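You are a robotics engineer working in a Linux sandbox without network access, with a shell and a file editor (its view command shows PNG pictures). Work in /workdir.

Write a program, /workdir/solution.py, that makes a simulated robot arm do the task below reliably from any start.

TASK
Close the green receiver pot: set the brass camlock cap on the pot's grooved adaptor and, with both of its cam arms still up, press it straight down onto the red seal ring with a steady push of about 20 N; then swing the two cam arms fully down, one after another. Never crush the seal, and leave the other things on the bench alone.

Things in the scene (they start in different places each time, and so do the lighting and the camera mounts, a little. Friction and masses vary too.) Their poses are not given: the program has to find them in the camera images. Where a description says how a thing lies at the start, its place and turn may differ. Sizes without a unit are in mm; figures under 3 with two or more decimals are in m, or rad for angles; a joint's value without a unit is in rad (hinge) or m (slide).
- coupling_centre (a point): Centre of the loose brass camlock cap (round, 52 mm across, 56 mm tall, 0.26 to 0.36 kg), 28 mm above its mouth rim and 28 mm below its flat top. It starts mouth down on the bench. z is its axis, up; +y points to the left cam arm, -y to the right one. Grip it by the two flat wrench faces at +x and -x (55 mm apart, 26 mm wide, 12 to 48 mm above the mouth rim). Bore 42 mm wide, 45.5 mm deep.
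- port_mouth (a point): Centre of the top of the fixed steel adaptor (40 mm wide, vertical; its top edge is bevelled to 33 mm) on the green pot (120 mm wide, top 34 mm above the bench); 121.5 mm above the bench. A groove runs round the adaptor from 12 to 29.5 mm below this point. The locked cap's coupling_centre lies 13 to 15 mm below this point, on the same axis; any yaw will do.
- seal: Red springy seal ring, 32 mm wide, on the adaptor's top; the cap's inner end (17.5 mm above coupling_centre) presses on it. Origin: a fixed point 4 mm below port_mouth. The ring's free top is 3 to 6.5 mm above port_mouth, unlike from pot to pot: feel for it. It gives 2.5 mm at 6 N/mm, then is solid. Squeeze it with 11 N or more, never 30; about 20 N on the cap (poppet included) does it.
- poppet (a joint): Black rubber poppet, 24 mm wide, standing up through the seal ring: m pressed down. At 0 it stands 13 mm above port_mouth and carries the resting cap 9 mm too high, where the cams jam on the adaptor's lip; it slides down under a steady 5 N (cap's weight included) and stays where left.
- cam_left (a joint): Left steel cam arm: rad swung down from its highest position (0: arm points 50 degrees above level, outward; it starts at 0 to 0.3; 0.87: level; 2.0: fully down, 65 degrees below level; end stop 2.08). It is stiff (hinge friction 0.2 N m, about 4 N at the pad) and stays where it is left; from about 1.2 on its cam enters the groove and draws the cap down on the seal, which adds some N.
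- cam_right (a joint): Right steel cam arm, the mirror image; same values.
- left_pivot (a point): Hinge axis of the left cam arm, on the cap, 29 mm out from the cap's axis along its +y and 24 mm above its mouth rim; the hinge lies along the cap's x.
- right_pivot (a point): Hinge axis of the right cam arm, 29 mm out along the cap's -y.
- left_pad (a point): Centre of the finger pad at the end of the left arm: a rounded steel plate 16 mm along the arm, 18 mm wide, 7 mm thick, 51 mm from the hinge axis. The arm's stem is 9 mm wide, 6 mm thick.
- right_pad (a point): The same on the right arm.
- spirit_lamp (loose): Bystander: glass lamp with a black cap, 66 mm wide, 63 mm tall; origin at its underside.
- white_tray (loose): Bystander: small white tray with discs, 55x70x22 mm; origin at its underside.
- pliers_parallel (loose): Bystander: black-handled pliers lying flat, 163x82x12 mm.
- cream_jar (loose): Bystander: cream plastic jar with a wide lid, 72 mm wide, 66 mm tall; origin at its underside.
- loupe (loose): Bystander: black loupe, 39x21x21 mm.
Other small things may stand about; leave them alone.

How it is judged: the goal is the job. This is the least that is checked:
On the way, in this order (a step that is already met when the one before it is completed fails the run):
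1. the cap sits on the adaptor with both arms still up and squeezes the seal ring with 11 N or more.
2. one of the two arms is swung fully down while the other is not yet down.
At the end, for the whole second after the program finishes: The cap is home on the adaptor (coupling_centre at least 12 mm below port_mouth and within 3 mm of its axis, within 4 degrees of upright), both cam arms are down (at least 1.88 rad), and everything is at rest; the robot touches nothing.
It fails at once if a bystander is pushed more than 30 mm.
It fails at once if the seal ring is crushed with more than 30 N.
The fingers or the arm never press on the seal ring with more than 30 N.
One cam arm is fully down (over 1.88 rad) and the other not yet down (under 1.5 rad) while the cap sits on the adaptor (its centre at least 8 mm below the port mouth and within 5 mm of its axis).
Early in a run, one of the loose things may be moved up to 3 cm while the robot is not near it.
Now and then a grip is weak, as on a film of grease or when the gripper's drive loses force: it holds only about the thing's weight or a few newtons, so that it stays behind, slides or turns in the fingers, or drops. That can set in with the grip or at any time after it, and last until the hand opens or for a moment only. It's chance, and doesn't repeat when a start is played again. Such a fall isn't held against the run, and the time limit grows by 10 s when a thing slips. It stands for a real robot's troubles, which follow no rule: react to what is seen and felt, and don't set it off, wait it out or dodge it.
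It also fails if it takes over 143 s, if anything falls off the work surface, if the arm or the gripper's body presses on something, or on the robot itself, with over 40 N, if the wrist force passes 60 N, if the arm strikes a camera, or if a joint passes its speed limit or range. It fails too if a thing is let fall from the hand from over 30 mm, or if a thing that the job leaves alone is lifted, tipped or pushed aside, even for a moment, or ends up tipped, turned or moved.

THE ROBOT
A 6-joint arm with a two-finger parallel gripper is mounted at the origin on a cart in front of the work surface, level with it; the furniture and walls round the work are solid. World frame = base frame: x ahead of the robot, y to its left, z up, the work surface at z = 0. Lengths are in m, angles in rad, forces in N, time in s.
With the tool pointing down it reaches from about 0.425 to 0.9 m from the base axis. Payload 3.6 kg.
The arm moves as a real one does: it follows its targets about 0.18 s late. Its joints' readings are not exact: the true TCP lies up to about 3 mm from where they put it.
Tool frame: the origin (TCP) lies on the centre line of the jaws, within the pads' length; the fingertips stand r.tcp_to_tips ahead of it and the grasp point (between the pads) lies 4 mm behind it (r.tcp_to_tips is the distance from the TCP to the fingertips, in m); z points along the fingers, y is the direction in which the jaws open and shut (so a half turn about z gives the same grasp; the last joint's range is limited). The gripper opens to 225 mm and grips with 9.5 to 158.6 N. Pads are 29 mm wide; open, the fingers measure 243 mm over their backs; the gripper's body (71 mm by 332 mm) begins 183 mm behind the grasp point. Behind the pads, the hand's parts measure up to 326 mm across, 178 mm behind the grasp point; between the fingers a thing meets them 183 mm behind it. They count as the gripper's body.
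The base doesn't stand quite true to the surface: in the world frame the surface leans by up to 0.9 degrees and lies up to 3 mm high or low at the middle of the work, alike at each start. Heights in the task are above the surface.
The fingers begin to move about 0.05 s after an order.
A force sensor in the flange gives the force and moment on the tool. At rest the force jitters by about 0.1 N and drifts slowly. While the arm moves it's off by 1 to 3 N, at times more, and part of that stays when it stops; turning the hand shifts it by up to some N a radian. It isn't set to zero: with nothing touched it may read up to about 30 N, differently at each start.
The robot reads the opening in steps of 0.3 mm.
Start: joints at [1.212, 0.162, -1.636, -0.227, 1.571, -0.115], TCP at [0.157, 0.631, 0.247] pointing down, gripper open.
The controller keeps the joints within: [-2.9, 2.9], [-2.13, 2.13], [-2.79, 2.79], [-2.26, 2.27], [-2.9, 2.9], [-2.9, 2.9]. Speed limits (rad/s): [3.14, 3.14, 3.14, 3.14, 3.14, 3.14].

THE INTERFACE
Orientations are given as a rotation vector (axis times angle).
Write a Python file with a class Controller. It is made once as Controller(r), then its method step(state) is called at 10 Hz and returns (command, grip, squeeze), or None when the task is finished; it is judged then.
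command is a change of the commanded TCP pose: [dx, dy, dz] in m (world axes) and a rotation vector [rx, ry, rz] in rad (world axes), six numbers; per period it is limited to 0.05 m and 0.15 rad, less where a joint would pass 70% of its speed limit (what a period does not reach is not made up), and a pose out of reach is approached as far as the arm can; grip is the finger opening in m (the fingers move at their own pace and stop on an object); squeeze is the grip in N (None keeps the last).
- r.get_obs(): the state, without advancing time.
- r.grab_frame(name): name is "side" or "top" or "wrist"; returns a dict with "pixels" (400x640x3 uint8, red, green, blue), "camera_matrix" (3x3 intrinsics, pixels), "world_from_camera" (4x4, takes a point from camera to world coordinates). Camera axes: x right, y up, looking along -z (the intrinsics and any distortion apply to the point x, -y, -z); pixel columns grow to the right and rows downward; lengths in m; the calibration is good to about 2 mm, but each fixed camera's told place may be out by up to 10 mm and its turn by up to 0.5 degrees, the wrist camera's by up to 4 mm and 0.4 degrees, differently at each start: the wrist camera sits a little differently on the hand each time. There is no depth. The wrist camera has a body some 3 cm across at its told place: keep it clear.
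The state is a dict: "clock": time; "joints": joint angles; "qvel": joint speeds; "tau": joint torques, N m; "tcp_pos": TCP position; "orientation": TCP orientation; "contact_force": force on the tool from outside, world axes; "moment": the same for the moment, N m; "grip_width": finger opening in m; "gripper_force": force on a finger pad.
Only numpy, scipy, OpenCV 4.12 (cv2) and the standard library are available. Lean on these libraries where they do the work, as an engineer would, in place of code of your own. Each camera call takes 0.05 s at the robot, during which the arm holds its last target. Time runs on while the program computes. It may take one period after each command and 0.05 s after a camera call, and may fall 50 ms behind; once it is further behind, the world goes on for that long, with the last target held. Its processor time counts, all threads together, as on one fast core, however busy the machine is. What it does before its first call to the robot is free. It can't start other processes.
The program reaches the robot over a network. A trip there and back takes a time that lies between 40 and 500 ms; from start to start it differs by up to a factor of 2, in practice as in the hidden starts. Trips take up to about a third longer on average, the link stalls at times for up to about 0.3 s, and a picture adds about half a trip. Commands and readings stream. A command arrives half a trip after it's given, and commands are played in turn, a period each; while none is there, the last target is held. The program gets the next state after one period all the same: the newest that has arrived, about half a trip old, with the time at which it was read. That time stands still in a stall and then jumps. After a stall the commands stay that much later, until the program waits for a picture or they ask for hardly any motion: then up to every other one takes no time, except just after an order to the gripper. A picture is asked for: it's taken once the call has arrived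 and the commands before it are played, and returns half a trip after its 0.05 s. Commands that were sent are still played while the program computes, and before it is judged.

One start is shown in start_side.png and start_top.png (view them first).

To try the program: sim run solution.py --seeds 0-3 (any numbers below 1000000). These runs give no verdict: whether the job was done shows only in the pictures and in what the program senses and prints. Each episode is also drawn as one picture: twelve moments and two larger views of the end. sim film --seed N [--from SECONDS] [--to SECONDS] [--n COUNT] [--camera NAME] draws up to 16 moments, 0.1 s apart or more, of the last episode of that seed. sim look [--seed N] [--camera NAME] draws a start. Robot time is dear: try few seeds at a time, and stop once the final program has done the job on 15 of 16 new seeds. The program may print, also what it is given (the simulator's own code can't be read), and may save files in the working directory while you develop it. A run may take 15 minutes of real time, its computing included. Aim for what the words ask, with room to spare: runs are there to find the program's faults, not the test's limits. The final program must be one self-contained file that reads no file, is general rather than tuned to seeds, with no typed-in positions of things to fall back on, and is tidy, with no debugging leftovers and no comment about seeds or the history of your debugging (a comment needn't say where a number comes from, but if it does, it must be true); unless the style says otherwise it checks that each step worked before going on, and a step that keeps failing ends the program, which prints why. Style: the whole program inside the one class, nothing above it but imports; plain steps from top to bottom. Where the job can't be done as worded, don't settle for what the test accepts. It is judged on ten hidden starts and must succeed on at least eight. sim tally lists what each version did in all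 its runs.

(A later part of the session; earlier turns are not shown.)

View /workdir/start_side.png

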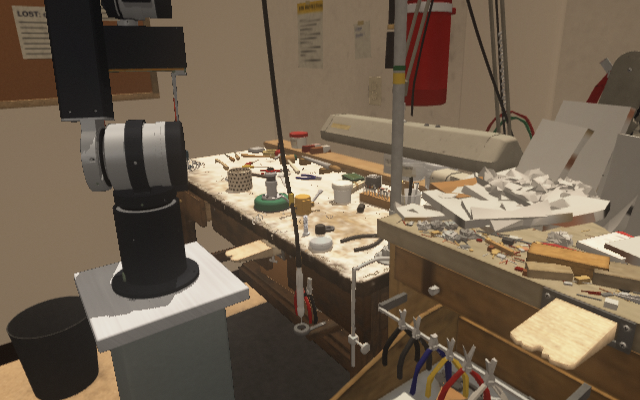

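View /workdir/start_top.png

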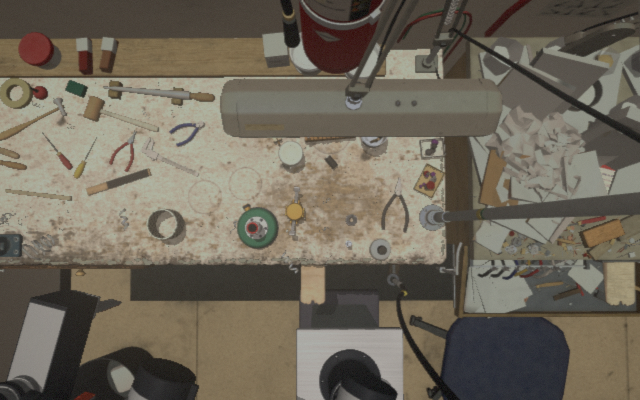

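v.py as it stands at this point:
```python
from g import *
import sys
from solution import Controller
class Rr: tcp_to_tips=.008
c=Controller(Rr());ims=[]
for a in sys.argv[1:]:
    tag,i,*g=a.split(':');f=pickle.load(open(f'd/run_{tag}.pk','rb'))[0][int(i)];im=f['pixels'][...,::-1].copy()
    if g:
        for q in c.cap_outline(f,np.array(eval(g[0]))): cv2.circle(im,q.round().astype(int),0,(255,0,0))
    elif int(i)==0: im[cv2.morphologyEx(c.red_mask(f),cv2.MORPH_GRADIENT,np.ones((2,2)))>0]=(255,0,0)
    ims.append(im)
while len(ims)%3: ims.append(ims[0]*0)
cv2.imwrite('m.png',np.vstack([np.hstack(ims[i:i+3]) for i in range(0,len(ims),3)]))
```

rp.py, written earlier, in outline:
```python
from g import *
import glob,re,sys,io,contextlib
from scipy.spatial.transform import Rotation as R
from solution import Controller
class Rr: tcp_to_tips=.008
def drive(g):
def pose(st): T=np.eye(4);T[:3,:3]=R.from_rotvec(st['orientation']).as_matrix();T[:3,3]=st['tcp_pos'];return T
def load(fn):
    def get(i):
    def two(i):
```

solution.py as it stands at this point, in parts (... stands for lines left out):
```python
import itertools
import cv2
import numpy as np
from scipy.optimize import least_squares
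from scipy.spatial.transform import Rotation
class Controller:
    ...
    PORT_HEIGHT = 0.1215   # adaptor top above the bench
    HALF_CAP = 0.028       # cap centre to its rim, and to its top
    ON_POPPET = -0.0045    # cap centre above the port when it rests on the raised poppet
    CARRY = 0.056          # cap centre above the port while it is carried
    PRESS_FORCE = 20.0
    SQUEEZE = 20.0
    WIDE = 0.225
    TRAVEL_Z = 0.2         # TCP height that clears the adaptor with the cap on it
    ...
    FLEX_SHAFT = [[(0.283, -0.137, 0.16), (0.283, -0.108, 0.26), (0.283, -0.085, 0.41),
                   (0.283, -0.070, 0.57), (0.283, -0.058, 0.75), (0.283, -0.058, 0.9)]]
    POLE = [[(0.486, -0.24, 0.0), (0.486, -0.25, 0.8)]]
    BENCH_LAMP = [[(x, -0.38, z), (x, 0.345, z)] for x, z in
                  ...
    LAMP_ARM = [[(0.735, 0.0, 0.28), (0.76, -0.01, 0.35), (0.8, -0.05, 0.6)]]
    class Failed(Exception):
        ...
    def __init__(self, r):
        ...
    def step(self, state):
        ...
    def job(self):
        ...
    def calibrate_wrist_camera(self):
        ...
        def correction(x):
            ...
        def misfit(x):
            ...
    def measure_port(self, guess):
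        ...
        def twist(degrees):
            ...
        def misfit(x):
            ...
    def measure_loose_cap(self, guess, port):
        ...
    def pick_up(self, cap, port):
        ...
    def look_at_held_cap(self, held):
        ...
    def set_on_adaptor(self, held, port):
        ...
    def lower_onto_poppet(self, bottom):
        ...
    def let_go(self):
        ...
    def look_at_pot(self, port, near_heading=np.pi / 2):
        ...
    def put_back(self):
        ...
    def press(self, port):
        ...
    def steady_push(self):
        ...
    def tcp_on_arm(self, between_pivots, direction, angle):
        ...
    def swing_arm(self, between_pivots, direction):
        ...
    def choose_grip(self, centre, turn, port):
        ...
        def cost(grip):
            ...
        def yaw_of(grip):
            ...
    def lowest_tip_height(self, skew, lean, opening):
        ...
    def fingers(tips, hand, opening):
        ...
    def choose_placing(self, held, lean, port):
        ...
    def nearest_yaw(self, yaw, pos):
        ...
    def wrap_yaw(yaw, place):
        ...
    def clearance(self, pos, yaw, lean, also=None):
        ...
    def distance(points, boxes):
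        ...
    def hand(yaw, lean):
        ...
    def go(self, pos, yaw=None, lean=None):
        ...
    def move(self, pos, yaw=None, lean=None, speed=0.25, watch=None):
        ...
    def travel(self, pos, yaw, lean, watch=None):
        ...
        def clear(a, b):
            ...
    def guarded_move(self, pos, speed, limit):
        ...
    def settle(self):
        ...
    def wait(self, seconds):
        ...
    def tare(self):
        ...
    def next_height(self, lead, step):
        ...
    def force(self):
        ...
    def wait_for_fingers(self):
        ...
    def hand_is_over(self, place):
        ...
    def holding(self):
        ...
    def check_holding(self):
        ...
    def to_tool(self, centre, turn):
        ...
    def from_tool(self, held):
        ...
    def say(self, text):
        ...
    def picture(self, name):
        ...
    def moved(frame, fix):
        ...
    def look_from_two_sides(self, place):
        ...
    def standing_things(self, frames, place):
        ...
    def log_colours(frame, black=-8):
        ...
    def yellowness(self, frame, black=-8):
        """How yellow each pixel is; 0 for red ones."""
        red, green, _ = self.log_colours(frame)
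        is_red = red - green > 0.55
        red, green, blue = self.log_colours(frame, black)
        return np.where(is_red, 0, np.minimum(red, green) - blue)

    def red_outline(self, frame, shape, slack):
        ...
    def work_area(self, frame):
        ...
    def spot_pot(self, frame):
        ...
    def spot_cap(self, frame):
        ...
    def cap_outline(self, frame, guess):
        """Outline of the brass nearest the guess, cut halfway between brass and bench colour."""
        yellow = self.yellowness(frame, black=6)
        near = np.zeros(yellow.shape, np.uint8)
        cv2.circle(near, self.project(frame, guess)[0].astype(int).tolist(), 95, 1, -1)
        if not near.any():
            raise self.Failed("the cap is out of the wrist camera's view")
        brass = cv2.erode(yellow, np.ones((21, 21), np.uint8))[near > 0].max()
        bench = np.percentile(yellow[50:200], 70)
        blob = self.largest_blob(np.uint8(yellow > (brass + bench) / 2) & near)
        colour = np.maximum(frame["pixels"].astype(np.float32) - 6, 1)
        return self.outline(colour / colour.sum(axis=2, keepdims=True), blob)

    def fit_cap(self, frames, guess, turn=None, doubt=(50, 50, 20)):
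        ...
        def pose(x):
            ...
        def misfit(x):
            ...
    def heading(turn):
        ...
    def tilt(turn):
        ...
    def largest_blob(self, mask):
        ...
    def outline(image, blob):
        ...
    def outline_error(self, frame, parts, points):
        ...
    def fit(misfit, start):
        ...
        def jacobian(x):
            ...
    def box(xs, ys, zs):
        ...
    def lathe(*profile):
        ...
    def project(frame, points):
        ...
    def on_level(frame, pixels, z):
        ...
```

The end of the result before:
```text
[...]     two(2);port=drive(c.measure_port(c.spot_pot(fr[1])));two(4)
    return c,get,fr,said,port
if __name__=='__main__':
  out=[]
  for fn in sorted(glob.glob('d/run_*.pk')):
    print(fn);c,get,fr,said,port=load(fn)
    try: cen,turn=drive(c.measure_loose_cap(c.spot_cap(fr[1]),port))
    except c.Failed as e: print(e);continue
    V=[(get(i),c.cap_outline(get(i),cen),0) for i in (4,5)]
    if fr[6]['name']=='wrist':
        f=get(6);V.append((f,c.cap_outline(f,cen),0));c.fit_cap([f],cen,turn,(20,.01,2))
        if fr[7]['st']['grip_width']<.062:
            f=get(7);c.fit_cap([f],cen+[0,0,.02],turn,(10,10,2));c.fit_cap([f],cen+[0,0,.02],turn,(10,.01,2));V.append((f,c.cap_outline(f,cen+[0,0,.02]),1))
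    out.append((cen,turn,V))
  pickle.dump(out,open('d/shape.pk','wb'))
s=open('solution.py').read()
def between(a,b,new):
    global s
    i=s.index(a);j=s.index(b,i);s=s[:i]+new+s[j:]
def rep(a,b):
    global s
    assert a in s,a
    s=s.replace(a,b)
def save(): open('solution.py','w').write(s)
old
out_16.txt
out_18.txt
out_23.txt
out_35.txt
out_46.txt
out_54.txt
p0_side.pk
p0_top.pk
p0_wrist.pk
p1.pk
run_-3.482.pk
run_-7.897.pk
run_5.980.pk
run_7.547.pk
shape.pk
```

```bash
cd /workdir && sed -n 800,900p solution.py; cat d/out_16.txt; python3 v.py 7.547:7:.559,.002,.045 7.547:8:.473,.43,.184 7.547:13:.473,.43,.184 7.547:17:.558,.001,.045 7.547:21:.55,.006,.045 7.547:22:.473,.43,.184
```

View /workdir/m.png

```text
            return np.concatenate(errors + [x[:2] / sideways, x[2:3] / height, x[4:6] / tilt, x[6:] / swell])

        frame, points = views[0]
        seen = self.on_level(frame, (points.min(axis=0) + points.max(axis=0)) / 2, guess[2])
        starts = [np.r_[1000 * (seen - guess), spin, 0, 0, 0] for spin in range(-90, 90, 6)]
        x, error = self.fit(misfit, min(starts, key=lambda s: np.abs(misfit(s)).sum()))
        centre, rotation = pose(x)
        self.say(f"cap at {centre.round(4)}, heading {np.degrees(self.heading(rotation)):.1f}, "
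                 f"tilt {self.tilt(rotation):.1f}, misfit {error:.2f} px")
        if error > 1.0:
            raise self.Failed("the cap was not recognised")
        return centre, rotation

    @staticmethod
    def heading(turn):
        """Direction of the cap's arms."""
        x, y, _ = turn.apply([0, 1, 0])
        return np.arctan2(y, x)

    @staticmethod
    def tilt(turn):
        return np.degrees(np.arccos(min(turn.apply([0, 0, 1])[2], 1)))

    def largest_blob(self, mask):
        count, labels, stats, _ = cv2.connectedComponentsWithStats(mask)
        if count < 2 or stats[1:, cv2.CC_STAT_AREA].max() < 100:
            raise self.Failed("the wrist camera does not see what should be there")
        return labels == 1 + stats[1:, cv2.CC_STAT_AREA].argmax()

    @staticmethod
    def outline(image, blob):
        """Outer edge of a blob, refined to where the image is half inside, half outside colour."""
        blob = blob.astype(np.uint8)
        edge = max(cv2.findContours(blob, cv2.RETR_EXTERNAL, cv2.CHAIN_APPROX_NONE)[0], key=len)[:, 0]
        soft = cv2.GaussianBlur(blob.astype(np.float32), (0, 0), 1.5)
        normals = -np.dstack([cv2.Sobel(soft, -1, 1, 0), cv2.Sobel(soft, -1, 0, 1)])[edge[:, 1], edge[:, 0]]
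        normals /= np.linalg.norm(normals, axis=1, keepdims=True) + 1e-9
        along = np.linspace(-2, 3.5, 12)
        where = (edge[:, None] + along[:, None] * normals[:, None]).astype(np.float32)
        profile = cv2.remap(image.astype(np.float32), where, None, cv2.INTER_LINEAR)
        profile -= profile[:, -1:]
        inside = np.einsum("ijk,ik->ij", profile, profile[:, 0])
        inside = np.clip(inside / (inside[:, :1] + 1e-9), 0, 1)
        return edge + normals * (along[0] + np.trapezoid(inside, along))[:, None]

    def outline_error(self, frame, parts, points):
        """Signed pixel distance of points from the silhouette of a union of convex parts."""
        distances = []
        for part in parts:
            hull = cv2.convexHull(self.project(frame, part).astype(np.float32))[:, 0].astype(float)
            edges = np.roll(hull, -1, axis=0) - hull
            normals = edges[:, ::-1] * [1, -1] / (np.linalg.norm(edges, axis=1, keepdims=True) + 1e-9)
            distances.append((points @ normals.T - (normals * hull).sum(axis=1)).max(axis=1))
        return np.min(distances, axis=0)

    @staticmethod
    def fit(misfit, start):
        """Robust least squares in mm and degrees. Returns the solution and its median misfit."""
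        def jacobian(x):
            here = misfit(x)
            return np.array([(misfit(x + d) - here) / 0.02 for d in 0.02 * np.eye(len(x))]).T

        for loss in ("soft_l1", "cauchy"):   # the second ignores outline that belongs to something in front
            result = least_squares(misfit, start, jacobian, loss=loss, f_scale=0.5, ftol=1e-4, max_nfev=25)
            start = result.x
        return result.x, np.median(np.abs(result.fun))

    @staticmethod
    def box(xs, ys, zs):
        """Corners in m of a box given in mm."""
        return np.array(list(itertools.product(xs, ys, zs))) / 1000

    @staticmethod
    def lathe(*profile):
        """Points in m on a round body given as (radius, height) pairs in mm."""
        a = np.linspace(0, 2 * np.pi, 36, endpoint=False)
        return np.vstack([np.c_[r * np.cos(a), r * np.sin(a), np.full(36, z)] for r, z in profile]) / 1000

    @staticmethod
    def project(frame, points):
        pose = frame["world_from_camera"]
        seen = ((np.atleast_2d(points) - pose[:3, 3]) @ pose[:3, :3] * [1, -1, -1]) @ frame["camera_matrix"].T
        return seen[:, :2] / seen[:, 2:]

    @staticmethod
    def on_level(frame, pixels, z):
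        """Where the rays through the pixels meet the level plane at height z."""
        pose, pixels = frame["world_from_camera"], np.asarray(pixels, float)
        flat = np.concatenate([pixels, np.ones_like(pixels[..., :1])], axis=-1)
        rays = (flat @ np.linalg.inv(frame["camera_matrix"]).T * [1, -1, -1]) @ pose[:3, :3].T
        return pose[:3, 3] + rays * (z - pose[2, 3]) / rays[..., 2:]
seed 16: ran (63.67 s, 0.14 s of it while the program computed)
  peaks (forces smoothed over 0.04 s; joint_speed as a share of its limit): {'wrist_N': 2.98, 'joint_speed': 0.17}
  printed:
       0.0 s  camera correction [ 5.12  1.15 -2.35 -0.08  0.86 -1.95], misfit 0.45 px
       7.6 s  port at [0.4689 0.4302 0.1277], ring radius 15.3 mm, twist -1.34, misfit 0.12 px
      13.4 s  cap at [ 0.5499 -0.0166  0.0037], heading 161.5, tilt 0.0, misfit 2.05 px
      13.4 s  Setback: the cap was not recognised
      27.6 s  cap at [ 0.5508 -0.0163  0.0043], heading 163.1, tilt 0.0, misfit 2.11 px
      27.6 s  Setback: the cap was not recognised
      41.6 s  cap at [ 0.5506 -0.0128  0.0104], heading -17.1, tilt 0.0, misfit 2.45 px
      41.6 s  Setback: the cap was not recognised
      55.8 s  cap at [ 0.5499 -0.0168  0.0032], heading 159.6, tilt 0.0, misfit 1.99 px
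      55.8 s  Setback: the cap was not recognised
    Stopped: could not get the cap onto the adaptor
    dump 7.547
seed 16 drawn, picture: /workdir/pics/film_12_16.png
1 run
```

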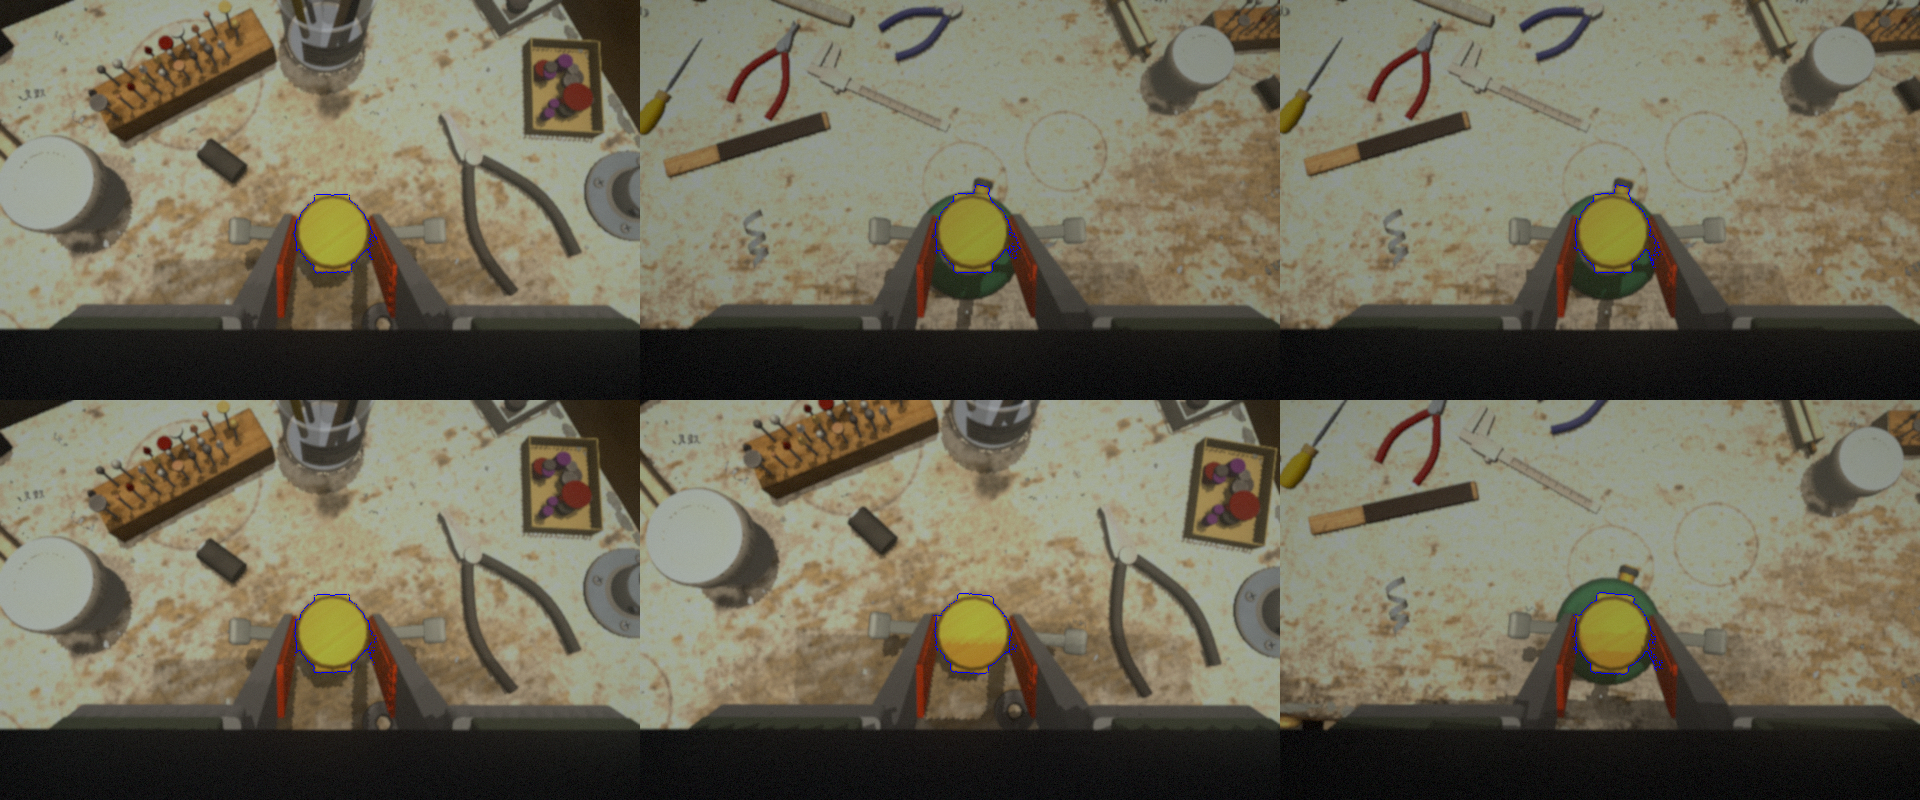

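```bash
cd /workdir && cat > t16.py <<'E'
from rp import *
c,get,fr,said,port=load('d/run_7.547.pk')
for t,s in said: print(round(t,1),s)
f=fr[8];im=f['pixels']
print(im[244:252:2,366:384:2].reshape(-1,3).T)
y=c.yellowness(f,6)
np.set_printoptions(linewidth=200)
print((y[225:265:3,360:390:2]*10).round().astype(int))
crop=lambda i:cv2.resize(fr[i]['pixels'][160:300,260:410,::-1],None,fx=4,fy=4,interpolation=cv2.INTER_NEAREST)
cy=lambda i:cv2.resize(cv2.cvtColor(np.uint8(np.clip(c.yellowness(fr[i],6)[160:300,260:410]*150,0,255)),cv2.COLOR_GRAY2BGR),None,fx=4,fy=4,interpolation=cv2.INTER_NEAREST)
cv2.imwrite('m.png',np.vstack([np.hstack([crop(i) for i in (8,17,22)]),np.hstack([cy(i) for i in (8,17,22)])]))
E
python3 t16.py
```

View /workdir/m.png

```text
    camera correction [ 0.51  3.45 -1.5   0.14  0.24  0.01], misfit 0.18 px
    port at [0.4724 0.4308 0.1274], ring radius 15.3 mm, twist 0.51, misfit 0.14 px
0.0 camera correction [ 0.51  3.45 -1.5   0.14  0.24  0.01], misfit 0.18 px
7.6 port at [0.4727 0.4306 0.128 ], ring radius 15.3 mm, twist 0.66, misfit 0.14 px
13.3 cap at [0.5582 0.0007 0.0247], heading 65.5, tilt 0.0, misfit 0.40 px
13.3 cap at [0.5582 0.0007 0.0247], arms along 66 deg
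13.3 grip: 90 deg off the wrench faces, hand leaning 20 deg
19.0 cap at [0.5589 0.0013 0.0247], heading 65.4, tilt 0.0, misfit 0.32 px
23.9 closed to 51.2 mm with 20.0 N
25.7 cap at [0.5587 0.002  0.0471], heading 65.3, tilt 1.4, misfit 0.40 px
25.7 cap at [0.5589 0.0018 0.0446], heading 65.1, tilt 1.4, misfit 0.41 px
25.7 in hand: shifted [0.1 0.5 0. ] mm
31.4 cap at [0.4738 0.4286 0.1856], heading 179.8, tilt 5.3, misfit 1.37 px
31.4 Setback: the cap was not recognised
52.2 cap at [0.5578 0.0006 0.0251], heading 65.2, tilt 0.0, misfit 0.45 px
52.2 cap at [0.5578 0.0006 0.0251], arms along 65 deg
52.2 grip: 90 deg off the wrench faces, hand leaning 20 deg
57.8 cap at [0.5584 0.0011 0.0251], heading 65.4, tilt 0.0, misfit 0.25 px
62.7 closed to 51.0 mm with 20.0 N
64.5 cap at [0.5583 0.0021 0.0469], heading 64.6, tilt 1.4, misfit 0.42 px
64.5 cap at [0.5584 0.002  0.045 ], heading 64.6, tilt 1.5, misfit 0.39 px
64.5 in hand: shifted [0.1 0.8 0. ] mm
70.3 cap at [0.4717 0.4277 0.188 ], heading 172.4, tilt 6.7, misfit 1.69 px
70.3 Setback: the cap was not recognised
91.0 cap at [0.5573 0.0006 0.025 ], heading 65.1, tilt 0.0, misfit 0.41 px
91.0 cap at [0.5573 0.0006 0.025 ], arms along 65 deg
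91.0 grip: 90 deg off the wrench faces, hand leaning 20 deg
96.8 cap at [0.558  0.0012 0.025 ], heading 65.2, tilt 0.0, misfit 0.28 px
101.9 closed to 51.0 mm with 20.0 N
103.8 cap at [5.567e-01 5.000e-04 5.180e-02], heading 13.0, tilt 3.4, misfit 1.35 px
103.8 Setback: the cap was not recognised
114.4 cap at [0.5499 0.0058 0.0254], heading 67.1, tilt 0.0, misfit 0.40 px
114.4 cap at [0.5499 0.0058 0.0254], arms along 67 deg
114.4 grip: -85 deg off the wrench faces, hand leaning 15 deg
119.8 cap at [0.5503 0.0062 0.0254], heading 66.8, tilt 0.0, misfit 0.31 px
124.8 closed to 51.5 mm with 20.0 N
126.7 cap at [0.5502 0.0075 0.0477], heading 66.1, tilt 2.6, misfit 0.43 px
126.7 cap at [0.5499 0.0068 0.0453], heading 66.4, tilt 1.2, misfit 0.43 px
126.7 in hand: shifted [-0.3  0.3  0. ] mm
133.0 cap at [0.4726 0.4283 0.19  ], heading 78.9, tilt 7.4, misfit 1.24 px
133.0 Setback: the cap was not recognised
[[ 75  78  75  77  65  75  85 114  84  78  84  77  74  72  72  71  95  87  70  73  76  75  70  72  73  77 101  57  66  72  72  73  73  74  75 106]
 [ 59  52  45  41  37  38  40  46  42  60  56  39  37  44  39  39  42  43  56  41  40  39  37  42  39  35  41  61  45  42  36  41  36  38  43  42]
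 [ 25  25  26  28  19  17  23  29  28  28  27  21  22  23  22  16  17  23  29  16  24  24  17  24  21  16  24  42  28  22  15  26  21  24  26  21]]
[[11 11 11  9  7  7  0  0  5  2  1  1  1  1  2]
 [11 11 11 10  7  7  0  0  0  3  2  1  1  1  1]
 [11 11 11 11  8  6  0  0  0  0  2  1  1  1  1]
 [11 11 11 11  9  6  7  0  0  0  6  2  1  1  1]
 [11 11 12 10  7  6  7  6  0  0  0  5  2  1  1]
 [11 11 11  9  9  7  7  8  0  0  0  0  3  2  1]
 [12 11 12  9  9  7  7  7  7  0  0  0  0  3  1]
 [12 12 10 10  9  8  0  7  7  0  0  0  0  0  2]
 [12 11  9  7  7  8  0  8  7  0  0  0  0  0  5]
 [11  8  3  2  6  8  0  0  0  0  0  0  0  0  0]
 [ 7  2  0  0  3  7  0  7  0  0  0  0  0  0  0]
 [ 1  0  0  0  1  6  7  0  0  0  0  0  0  0  0]
 [ 0  0  0  0  2  6  7  0  0  7  7  0  0  0  0]
 [ 1  1  1  3  3  4  6  8  0  0  0  0  0  0  0]]
```

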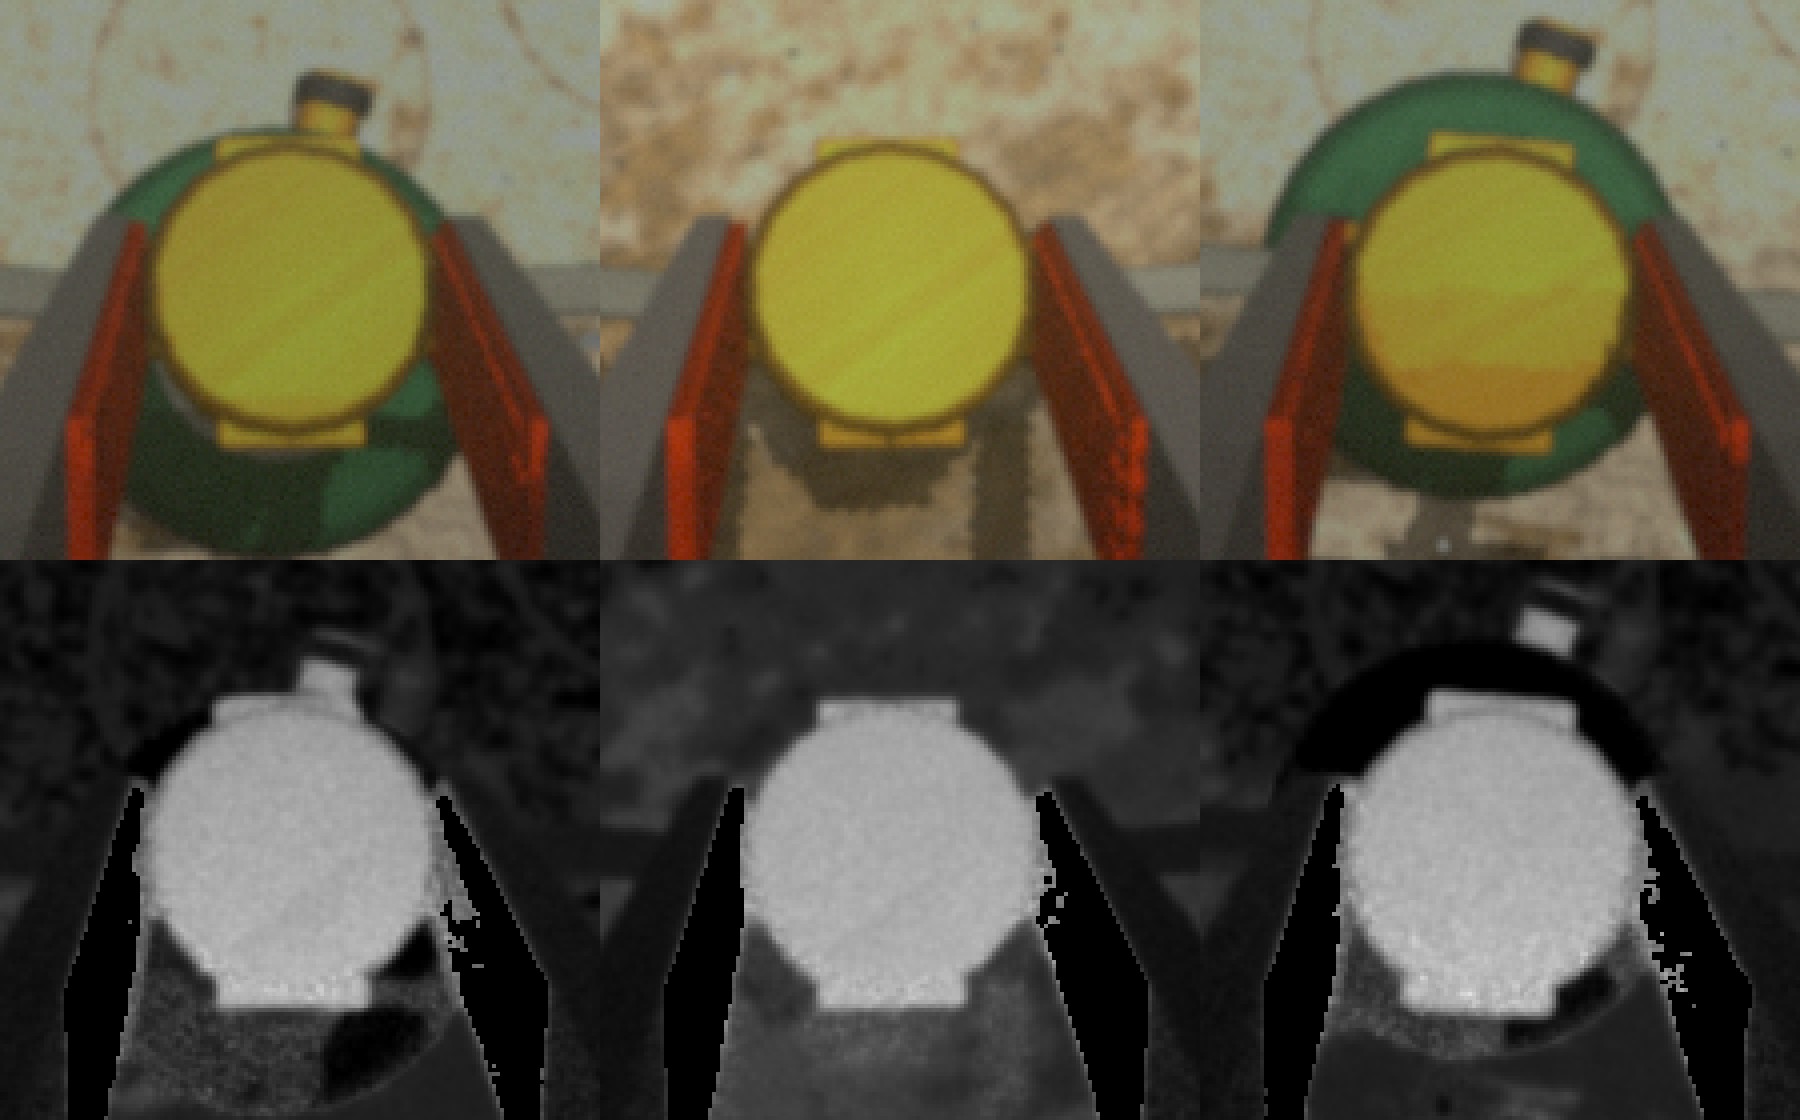

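```bash
cd /workdir && cp solution.py sol_v_prev.py && cat > e1.py <<'E'
exec(open('ed.py').read())
rep("is_red = red - green > 0.55","is_red = red - green > 0.48")
rep("""        blob = self.largest_blob(np.uint8(yellow > (brass + bench) / 2) & near)
""","""        mask = np.uint8(yellow > (brass + bench) / 2) & near
        blob = self.largest_blob(cv2.morphologyEx(mask, cv2.MORPH_OPEN, np.ones((3, 3), np.uint8)))
""")
between("""        frame, points = views[0]
        seen =""","""        if error > 1.0:
            raise self.Failed("the cap was not""","""        # Start from the middle of the outline and from the guess, each at its best turn.
        frame, points = views[0]
        seen = self.on_level(frame, (points.min(axis=0) + points.max(axis=0)) / 2, guess[2])
        fits = []
        for start in (seen, guess):
            spins = [np.r_[1000 * (start - guess), spin, 0, 0, 0] for spin in range(-90, 90, 6)]
            fits.append(self.fit(misfit, min(spins, key=lambda s: np.minimum(np.abs(misfit(s)), 4).sum())))
        x, error = min(fits, key=lambda fit: fit[1])
        centre, rotation = pose(x)
        self.say(f"cap at {centre.round(4)}, heading {np.degrees(self.heading(rotation)):.1f}, "
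                 f"tilt {self.tilt(rotation):.1f}, misfit {error:.2f} px")
""")
save()
E
python3 e1.py
cat > tall.py <<'E'
# refit every recorded cap picture, using the recorded fits as guesses
from rp import *
import time
for fn in sys.argv[1:]:
    print('==',fn)
    try:
        with contextlib.redirect_stdout(io.StringIO()): c,get,fr,said,port=load(fn)
    except Exception as e: print('skip',e);continue
    try: cen,turn=drive(c.measure_loose_cap(c.spot_cap(fr[1]),port))
    except c.Failed as e: print(e);continue
    held=None
    for i in range(6,len(fr)):
        if fr[i]['name']!='wrist': continue
        f=get(i);st=c.state;w=st['grip_width']
        t=time.process_time()
        try:
            if .046<w<.063:
                if held is None or st['tcp_pos'][2]<.1 and i<8: held=c.to_tool(cen+[0,0,.02],turn)
                e,tn=c.from_tool(held);print(i,'held',end=' ');a,b=c.fit_cap([f],e,tn,(10,10,2));print('      shift',((a-e)*1000).round(1),end='')
            elif abs(w-.1)<.004: print(i,'pot',end=' ');a,b=c.fit_cap([f],port+[0,0,c.ON_POPPET]);print('      off',((a-port)*1000).round(1),end='')
            elif abs(w-.085)<.004 and i==6: print(i,'above',end=' ');cen,turn=c.fit_cap([f],cen,turn,(20,.01,.01))
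            else: continue
        except c.Failed as e: print('FAILED',e)
        print('  cpu %.2f'%(time.process_time()-t))
E
python3 tall.py d/run_*.pk d/old/run_*.pk 2>&1 | grep -v arms | cut -c1-150 | head -220
```

```text
== d/run_-3.482.pk
    cap at [0.5869 0.0626 0.0283], heading 115.9, tilt 0.0, misfit 0.42 px
6 above     cap at [0.5869 0.0619 0.0283], heading 116.0, tilt 0.0, misfit 0.34 px
  cpu 0.23
7 held     cap at [0.5863 0.0619 0.048 ], heading 115.6, tilt 0.5, misfit 0.45 px
      shift [-0.5  0.1 -0.3]  cpu 0.14
8 held     cap at [0.5351 0.4064 0.1837], heading 90.1, tilt 0.9, misfit 0.43 px
      shift [-0.4  0.2 -0.5]  cpu 0.15
9 pot     cap at [0.5343 0.4064 0.1176], heading 90.5, tilt 0.8, misfit 0.32 px
      off [-0.6 -0.2 -8.8]  cpu 0.07
10 pot     cap at [0.535  0.4064 0.1101], heading 93.7, tilt 0.6, misfit 0.28 px
      off [  0.2  -0.2 -16.4]  cpu 0.07
== d/run_-7.897.pk
    cap at [0.4232 0.2035 0.0283], heading 116.9, tilt 0.0, misfit 0.34 px
6 above     cap at [0.4229 0.2039 0.0283], heading 116.7, tilt 0.0, misfit 0.27 px
  cpu 0.23
7 held     cap at [0.4234 0.2029 0.0512], heading 116.7, tilt 1.8, misfit 0.41 px
      shift [ 0.5 -1.   2.9]  cpu 0.11
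8 held     cap at [0.4496 0.4052 0.1836], heading 90.2, tilt 2.8, misfit 0.37 px
      shift [ 0.  -1.   2.8]  cpu 0.08
9 pot     cap at [0.448  0.4056 0.1155], heading 90.8, tilt 0.1, misfit 0.33 px
      off [-1.5 -0.4 -9.7]  cpu 0.07
10 pot     cap at [0.4495 0.4052 0.1093], heading 92.3, tilt 0.5, misfit 0.31 px
      off [  0.   -0.8 -15.9]  cpu 0.07
== d/run_5.980.pk
    cap at [0.45   0.0236 0.0271], heading 59.8, tilt 0.0, misfit 0.64 px
6 above     cap at [0.4469 0.0235 0.0271], heading 59.2, tilt 0.0, misfit 0.26 px
  cpu 0.21
7 held     cap at [0.4468 0.0234 0.048 ], heading 59.4, tilt 0.5, misfit 0.38 px
      shift [-0.1 -0.1  1. ]  cpu 0.12
8 held     cap at [0.5175 0.2343 0.1824], heading 90.9, tilt 0.2, misfit 0.31 px
      shift [-0.1 -0.2  0.6]  cpu 0.07
9 pot     cap at [0.5175 0.2338 0.1166], heading 90.7, tilt 1.7, misfit 0.35 px
      off [ 0.6 -0.7 -7.9]  cpu 0.09
10 pot     cap at [0.518  0.2335 0.1087], heading 99.4, tilt 1.5, misfit 0.25 px
      off [  1.2  -1.  -15.9]  cpu 0.07
== d/run_7.547.pk
    cap at [0.5587 0.0011 0.0252], heading 65.7, tilt 0.0, misfit 0.45 px
6 above     cap at [0.5588 0.0013 0.0252], heading 65.6, tilt 0.0, misfit 0.32 px
  cpu 0.18
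7 held     cap at [0.5588 0.0016 0.0468], heading 65.6, tilt 0.5, misfit 0.34 px
      shift [-0.1  0.3  1.6]  cpu 0.13
8 held     cap at [0.4739 0.4287 0.1893], heading 90.9, tilt 5.5, misfit 0.44 px
      shift [ 0.7 -1.3  4.2]  cpu 0.09
12 held     cap at [0.5589 0.0015 0.0467], heading 65.3, tilt 1.9, misfit 0.33 px
      shift [0.5 0.4 1. ]  cpu 0.08
13 held     cap at [0.4738 0.4286 0.1888], heading 91.3, tilt 5.4, misfit 0.42 px
      shift [ 0.6 -1.3  3.7]  cpu 0.11
17 held     cap at [0.5578 0.0016 0.0473], heading 65.2, tilt 0.4, misfit 0.34 px
      shift [-0.3  0.4  1.7]  cpu 0.08
21 held     cap at [0.5502 0.0074 0.0472], heading 66.4, tilt 2.6, misfit 0.38 px
      shift [1.2 0.8 3.2]  cpu 0.08
22 held     cap at [0.4733 0.4315 0.1902], heading 90.2, tilt 2.7, misfit 0.42 px
      shift [1.2 1.3 7. ]  cpu 0.08
== d/old/run_-17.977.pk
    cap at [0.5834 0.1426 0.0289], heading 161.2, tilt 0.0, misfit 0.23 px
6 above     cap at [0.5836 0.1424 0.0289], heading 161.2, tilt 0.0, misfit 0.27 px
  cpu 0.18
7 held     cap at [0.5837 0.1424 0.0495], heading 161.1, tilt 1.1, misfit 0.31 px
      shift [ 0.2 -0.1  0.6]  cpu 0.14
8 held     cap at [0.597  0.3258 0.182 ], heading 90.2, tilt 1.8, misfit 0.36 px
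      shift [-0.1 -0.2  1.1]  cpu 0.08
9 pot     cap at [0.5961 0.3255 0.1179], heading 90.4, tilt 1.2, misfit 0.37 px
      off [-0.9 -0.6 -6.4]  cpu 0.06
10 pot     cap at [0.5973 0.3265 0.1103], heading 91.3, tilt 0.8, misfit 0.29 px
      off [  0.2   0.4 -14. ]  cpu 0.08
== d/old/run_-3.482.pk
    cap at [0.5869 0.0627 0.0283], heading 115.9, tilt 0.0, misfit 0.37 px
6 above     cap at [0.5869 0.0618 0.0283], heading 115.8, tilt 0.0, misfit 0.33 px
  cpu 0.22
7 held     cap at [0.5863 0.0624 0.0484], heading 115.8, tilt 0.6, misfit 0.45 px
      shift [-0.6  0.6  0.1]  cpu 0.16
11 held     cap at [0.5855 0.0633 0.0482], heading 115.6, tilt 0.4, misfit 0.46 px
      shift [-0.5  0.3  0.1]  cpu 0.11
15 held     cap at [0.587  0.0649 0.0482], heading 115.5, tilt 0.5, misfit 0.47 px
      shift [-0.5  0.5  0.1]  cpu 0.13
19 held     cap at [0.5886 0.0662 0.0479], heading 115.6, tilt 0.8, misfit 0.43 px
      shift [-0.3  0.1 -0. ]  cpu 0.10
20 held     cap at [0.5349 0.4086 0.1817], heading 89.9, tilt 1.1, misfit 0.42 px
      shift [-0.1 -0.1 -1.2]  cpu 0.13
21 pot     cap at [0.534  0.4073 0.1178], heading 90.6, tilt 0.5, misfit 0.36 px
      off [-0.8  0.8 -8.7]  cpu 0.06
== d/old/run_-7.364.pk
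    cap at [0.6394 0.0722 0.0269], heading 66.5, tilt 0.0, misfit 0.36 px
6 above     cap at [0.6395 0.0723 0.0269], heading 66.7, tilt 0.0, misfit 0.29 px
  cpu 0.17
7 held     cap at [0.6391 0.0727 0.045 ], heading 66.3, tilt 1.7, misfit 0.39 px
      shift [-0.4  0.4 -2. ]  cpu 0.15
8 held     cap at [0.4681 0.4599 0.1813], heading 90.7, tilt 1.9, misfit 0.39 px
      shift [-0.1  0.5 -1.5]  cpu 0.07
9 pot     cap at [0.4665 0.4599 0.1163], heading 90.5, tilt 1.3, misfit 0.32 px
      off [ -1.1   0.2 -10.8]  cpu 0.07
10 pot     cap at [0.4675 0.4598 0.11  ], heading 91.0, tilt 1.2, misfit 0.41 px
      off [ -0.1   0.1 -17.1]  cpu 0.07
== d/old/run_-7.897.pk
    cap at [0.4232 0.2036 0.0284], heading 116.9, tilt 0.0, misfit 0.35 px
6 above     cap at [0.4229 0.2039 0.0284], heading 116.8, tilt 0.0, misfit 0.30 px
  cpu 0.19
7 held     cap at [0.4235 0.2029 0.0511], heading 116.6, tilt 1.8, misfit 0.40 px
      shift [ 0.5 -1.   2.7]  cpu 0.13
8 held     cap at [0.4498 0.4051 0.1815], heading 90.1, tilt 2.9, misfit 0.42 px
      shift [ 0.1 -0.9  2.8]  cpu 0.09
9 pot     cap at [0.4485 0.406  0.1154], heading 90.5, tilt 0.2, misfit 0.33 px
      off [-1.  -0.  -9.8]  cpu 0.07
10 pot     cap at [0.4494 0.4051 0.1091], heading 91.2, tilt 0.3, misfit 0.30 px
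      off [ -0.1  -0.9 -16.1]  cpu 0.07
== d/old/run_0.826.pk
    cap at [0.5936 0.0154 0.025 ], heading 89.9, tilt 0.0, misfit 0.33 px
6 above     cap at [0.5944 0.0143 0.025 ], heading 89.3, tilt 0.0, misfit 0.33 px
  cpu 0.18
7 held     cap at [0.5945 0.0139 0.0426], heading 90.3, tilt 2.3, misfit 0.40 px
      shift [ 0.1 -0.4 -2.5]  cpu 0.15
8 held     cap at [0.4969 0.3095 0.1806], heading 90.0, tilt 1.8, misfit 0.28 px
      shift [-0.1 -0.2 -1.3]  cpu 0.07
9 pot     cap at [0.4957 0.3098 0.1147], heading 89.7, tilt 0.8, misfit 0.33 px
      off [ -1.3   0.8 -10.5]  cpu 0.07
10 pot     cap at [0.4967 0.3091 0.1084], heading 93.4, tilt 1.1, misfit 0.27 px
      off [ -0.3   0.2 -16.7]  cpu 0.07
== d/old/run_3.007.pk
    cap at [0.5866 0.2035 0.0289], heading 72.6, tilt 0.0, misfit 0.33 px
6 above     cap at [0.5862 0.2036 0.0289], heading 72.6, tilt 0.0, misfit 0.33 px
  cpu 0.18
11 held     cap at [0.5776 0.2017 0.0304], heading -17.4, tilt 6.5, misfit 0.41 px
      shift [ -8.6  -1.9 -18.4]  cpu 0.18
12 held     cap at [0.4258 0.2779 0.1687], heading 45.3, tilt 3.9, misfit 0.52 px
      shift [ -5.   -4.4 -10.7]  cpu 0.12
13 pot     cap at [0.428  0.2781 0.1154], heading 89.9, tilt 1.5, misfit 0.32 px
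      off [-0.7 -0.2 -8.9]  cpu 0.07
14 pot     cap at [0.4289 0.2786 0.1097], heading 90.6, tilt 2.2, misfit 0.36 px
      off [  0.3   0.2 -14.6]  cpu 0.07
== d/old/run_5.339.pk
    cap at [0.5801 0.0599 0.0281], heading 126.2, tilt 0.0, misfit 0.42 px
6 above     cap at [0.5805 0.0589 0.0281], heading 125.4, tilt 0.0, misfit 0.32 px
  cpu 0.20
7 held     cap at [0.58   0.0594 0.0496], heading 125.2, tilt 0.3, misfit 0.34 px
      shift [-0.5  0.5  1.5]  cpu 0.13
8 held     cap at [0.585  0.2593 0.1831], heading 100.2, tilt 1.4, misfit 0.30 px
      shift [-0.   0.5  1.8]  cpu 0.07
9 pot     cap at [0.5844 0.2586 0.1163], heading 100.0, tilt 0.9, misfit 0.30 px
      off [-0.7  0.5 -9.5]  cpu 0.07
10 pot     cap at [0.5851 0.2586 0.1093], heading 96.7, tilt 0.8, misfit 0.29 px
      off [ -0.1   0.4 -16.4]  cpu 0.07
== d/old/run_5.980.pk
    cap at [0.4501 0.0239 0.0276], heading 59.7, tilt 0.0, misfit 0.68 px
== d/old/run_6.846.pk
    cap at [0.5009 0.0958 0.0275], heading 113.9, tilt 0.0, misfit 0.29 px
6 above     cap at [0.5016 0.0956 0.0275], heading 113.9, tilt 0.0, misfit 0.35 px
  cpu 0.20
7 held     cap at [0.5019 0.0954 0.0495], heading 113.6, tilt 1.7, misfit 0.32 px
      shift [ 0.2 -0.2  2. ]  cpu 0.15
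8 held     cap at [0.4426 0.3499 0.1786], heading 90.4, tilt 1.6, misfit 0.35 px
      shift [ 0.1 -0.   1.4]  cpu 0.08
9 pot     cap at [0.4424 0.3504 0.1158], heading 90.2, tilt 1.0, misfit 0.33 px
      off [ 0.   0.7 -7.6]  cpu 0.06
10 pot     cap at [0.4429 0.3489 0.1098], heading 90.4, tilt 1.0, misfit 0.35 px
      off [  0.5  -0.9 -13.6]  cpu 0.07
== d/old/run_7.547.pk
    cap at [0.5588 0.0012 0.0253], heading 65.6, tilt 0.0, misfit 0.43 px
```

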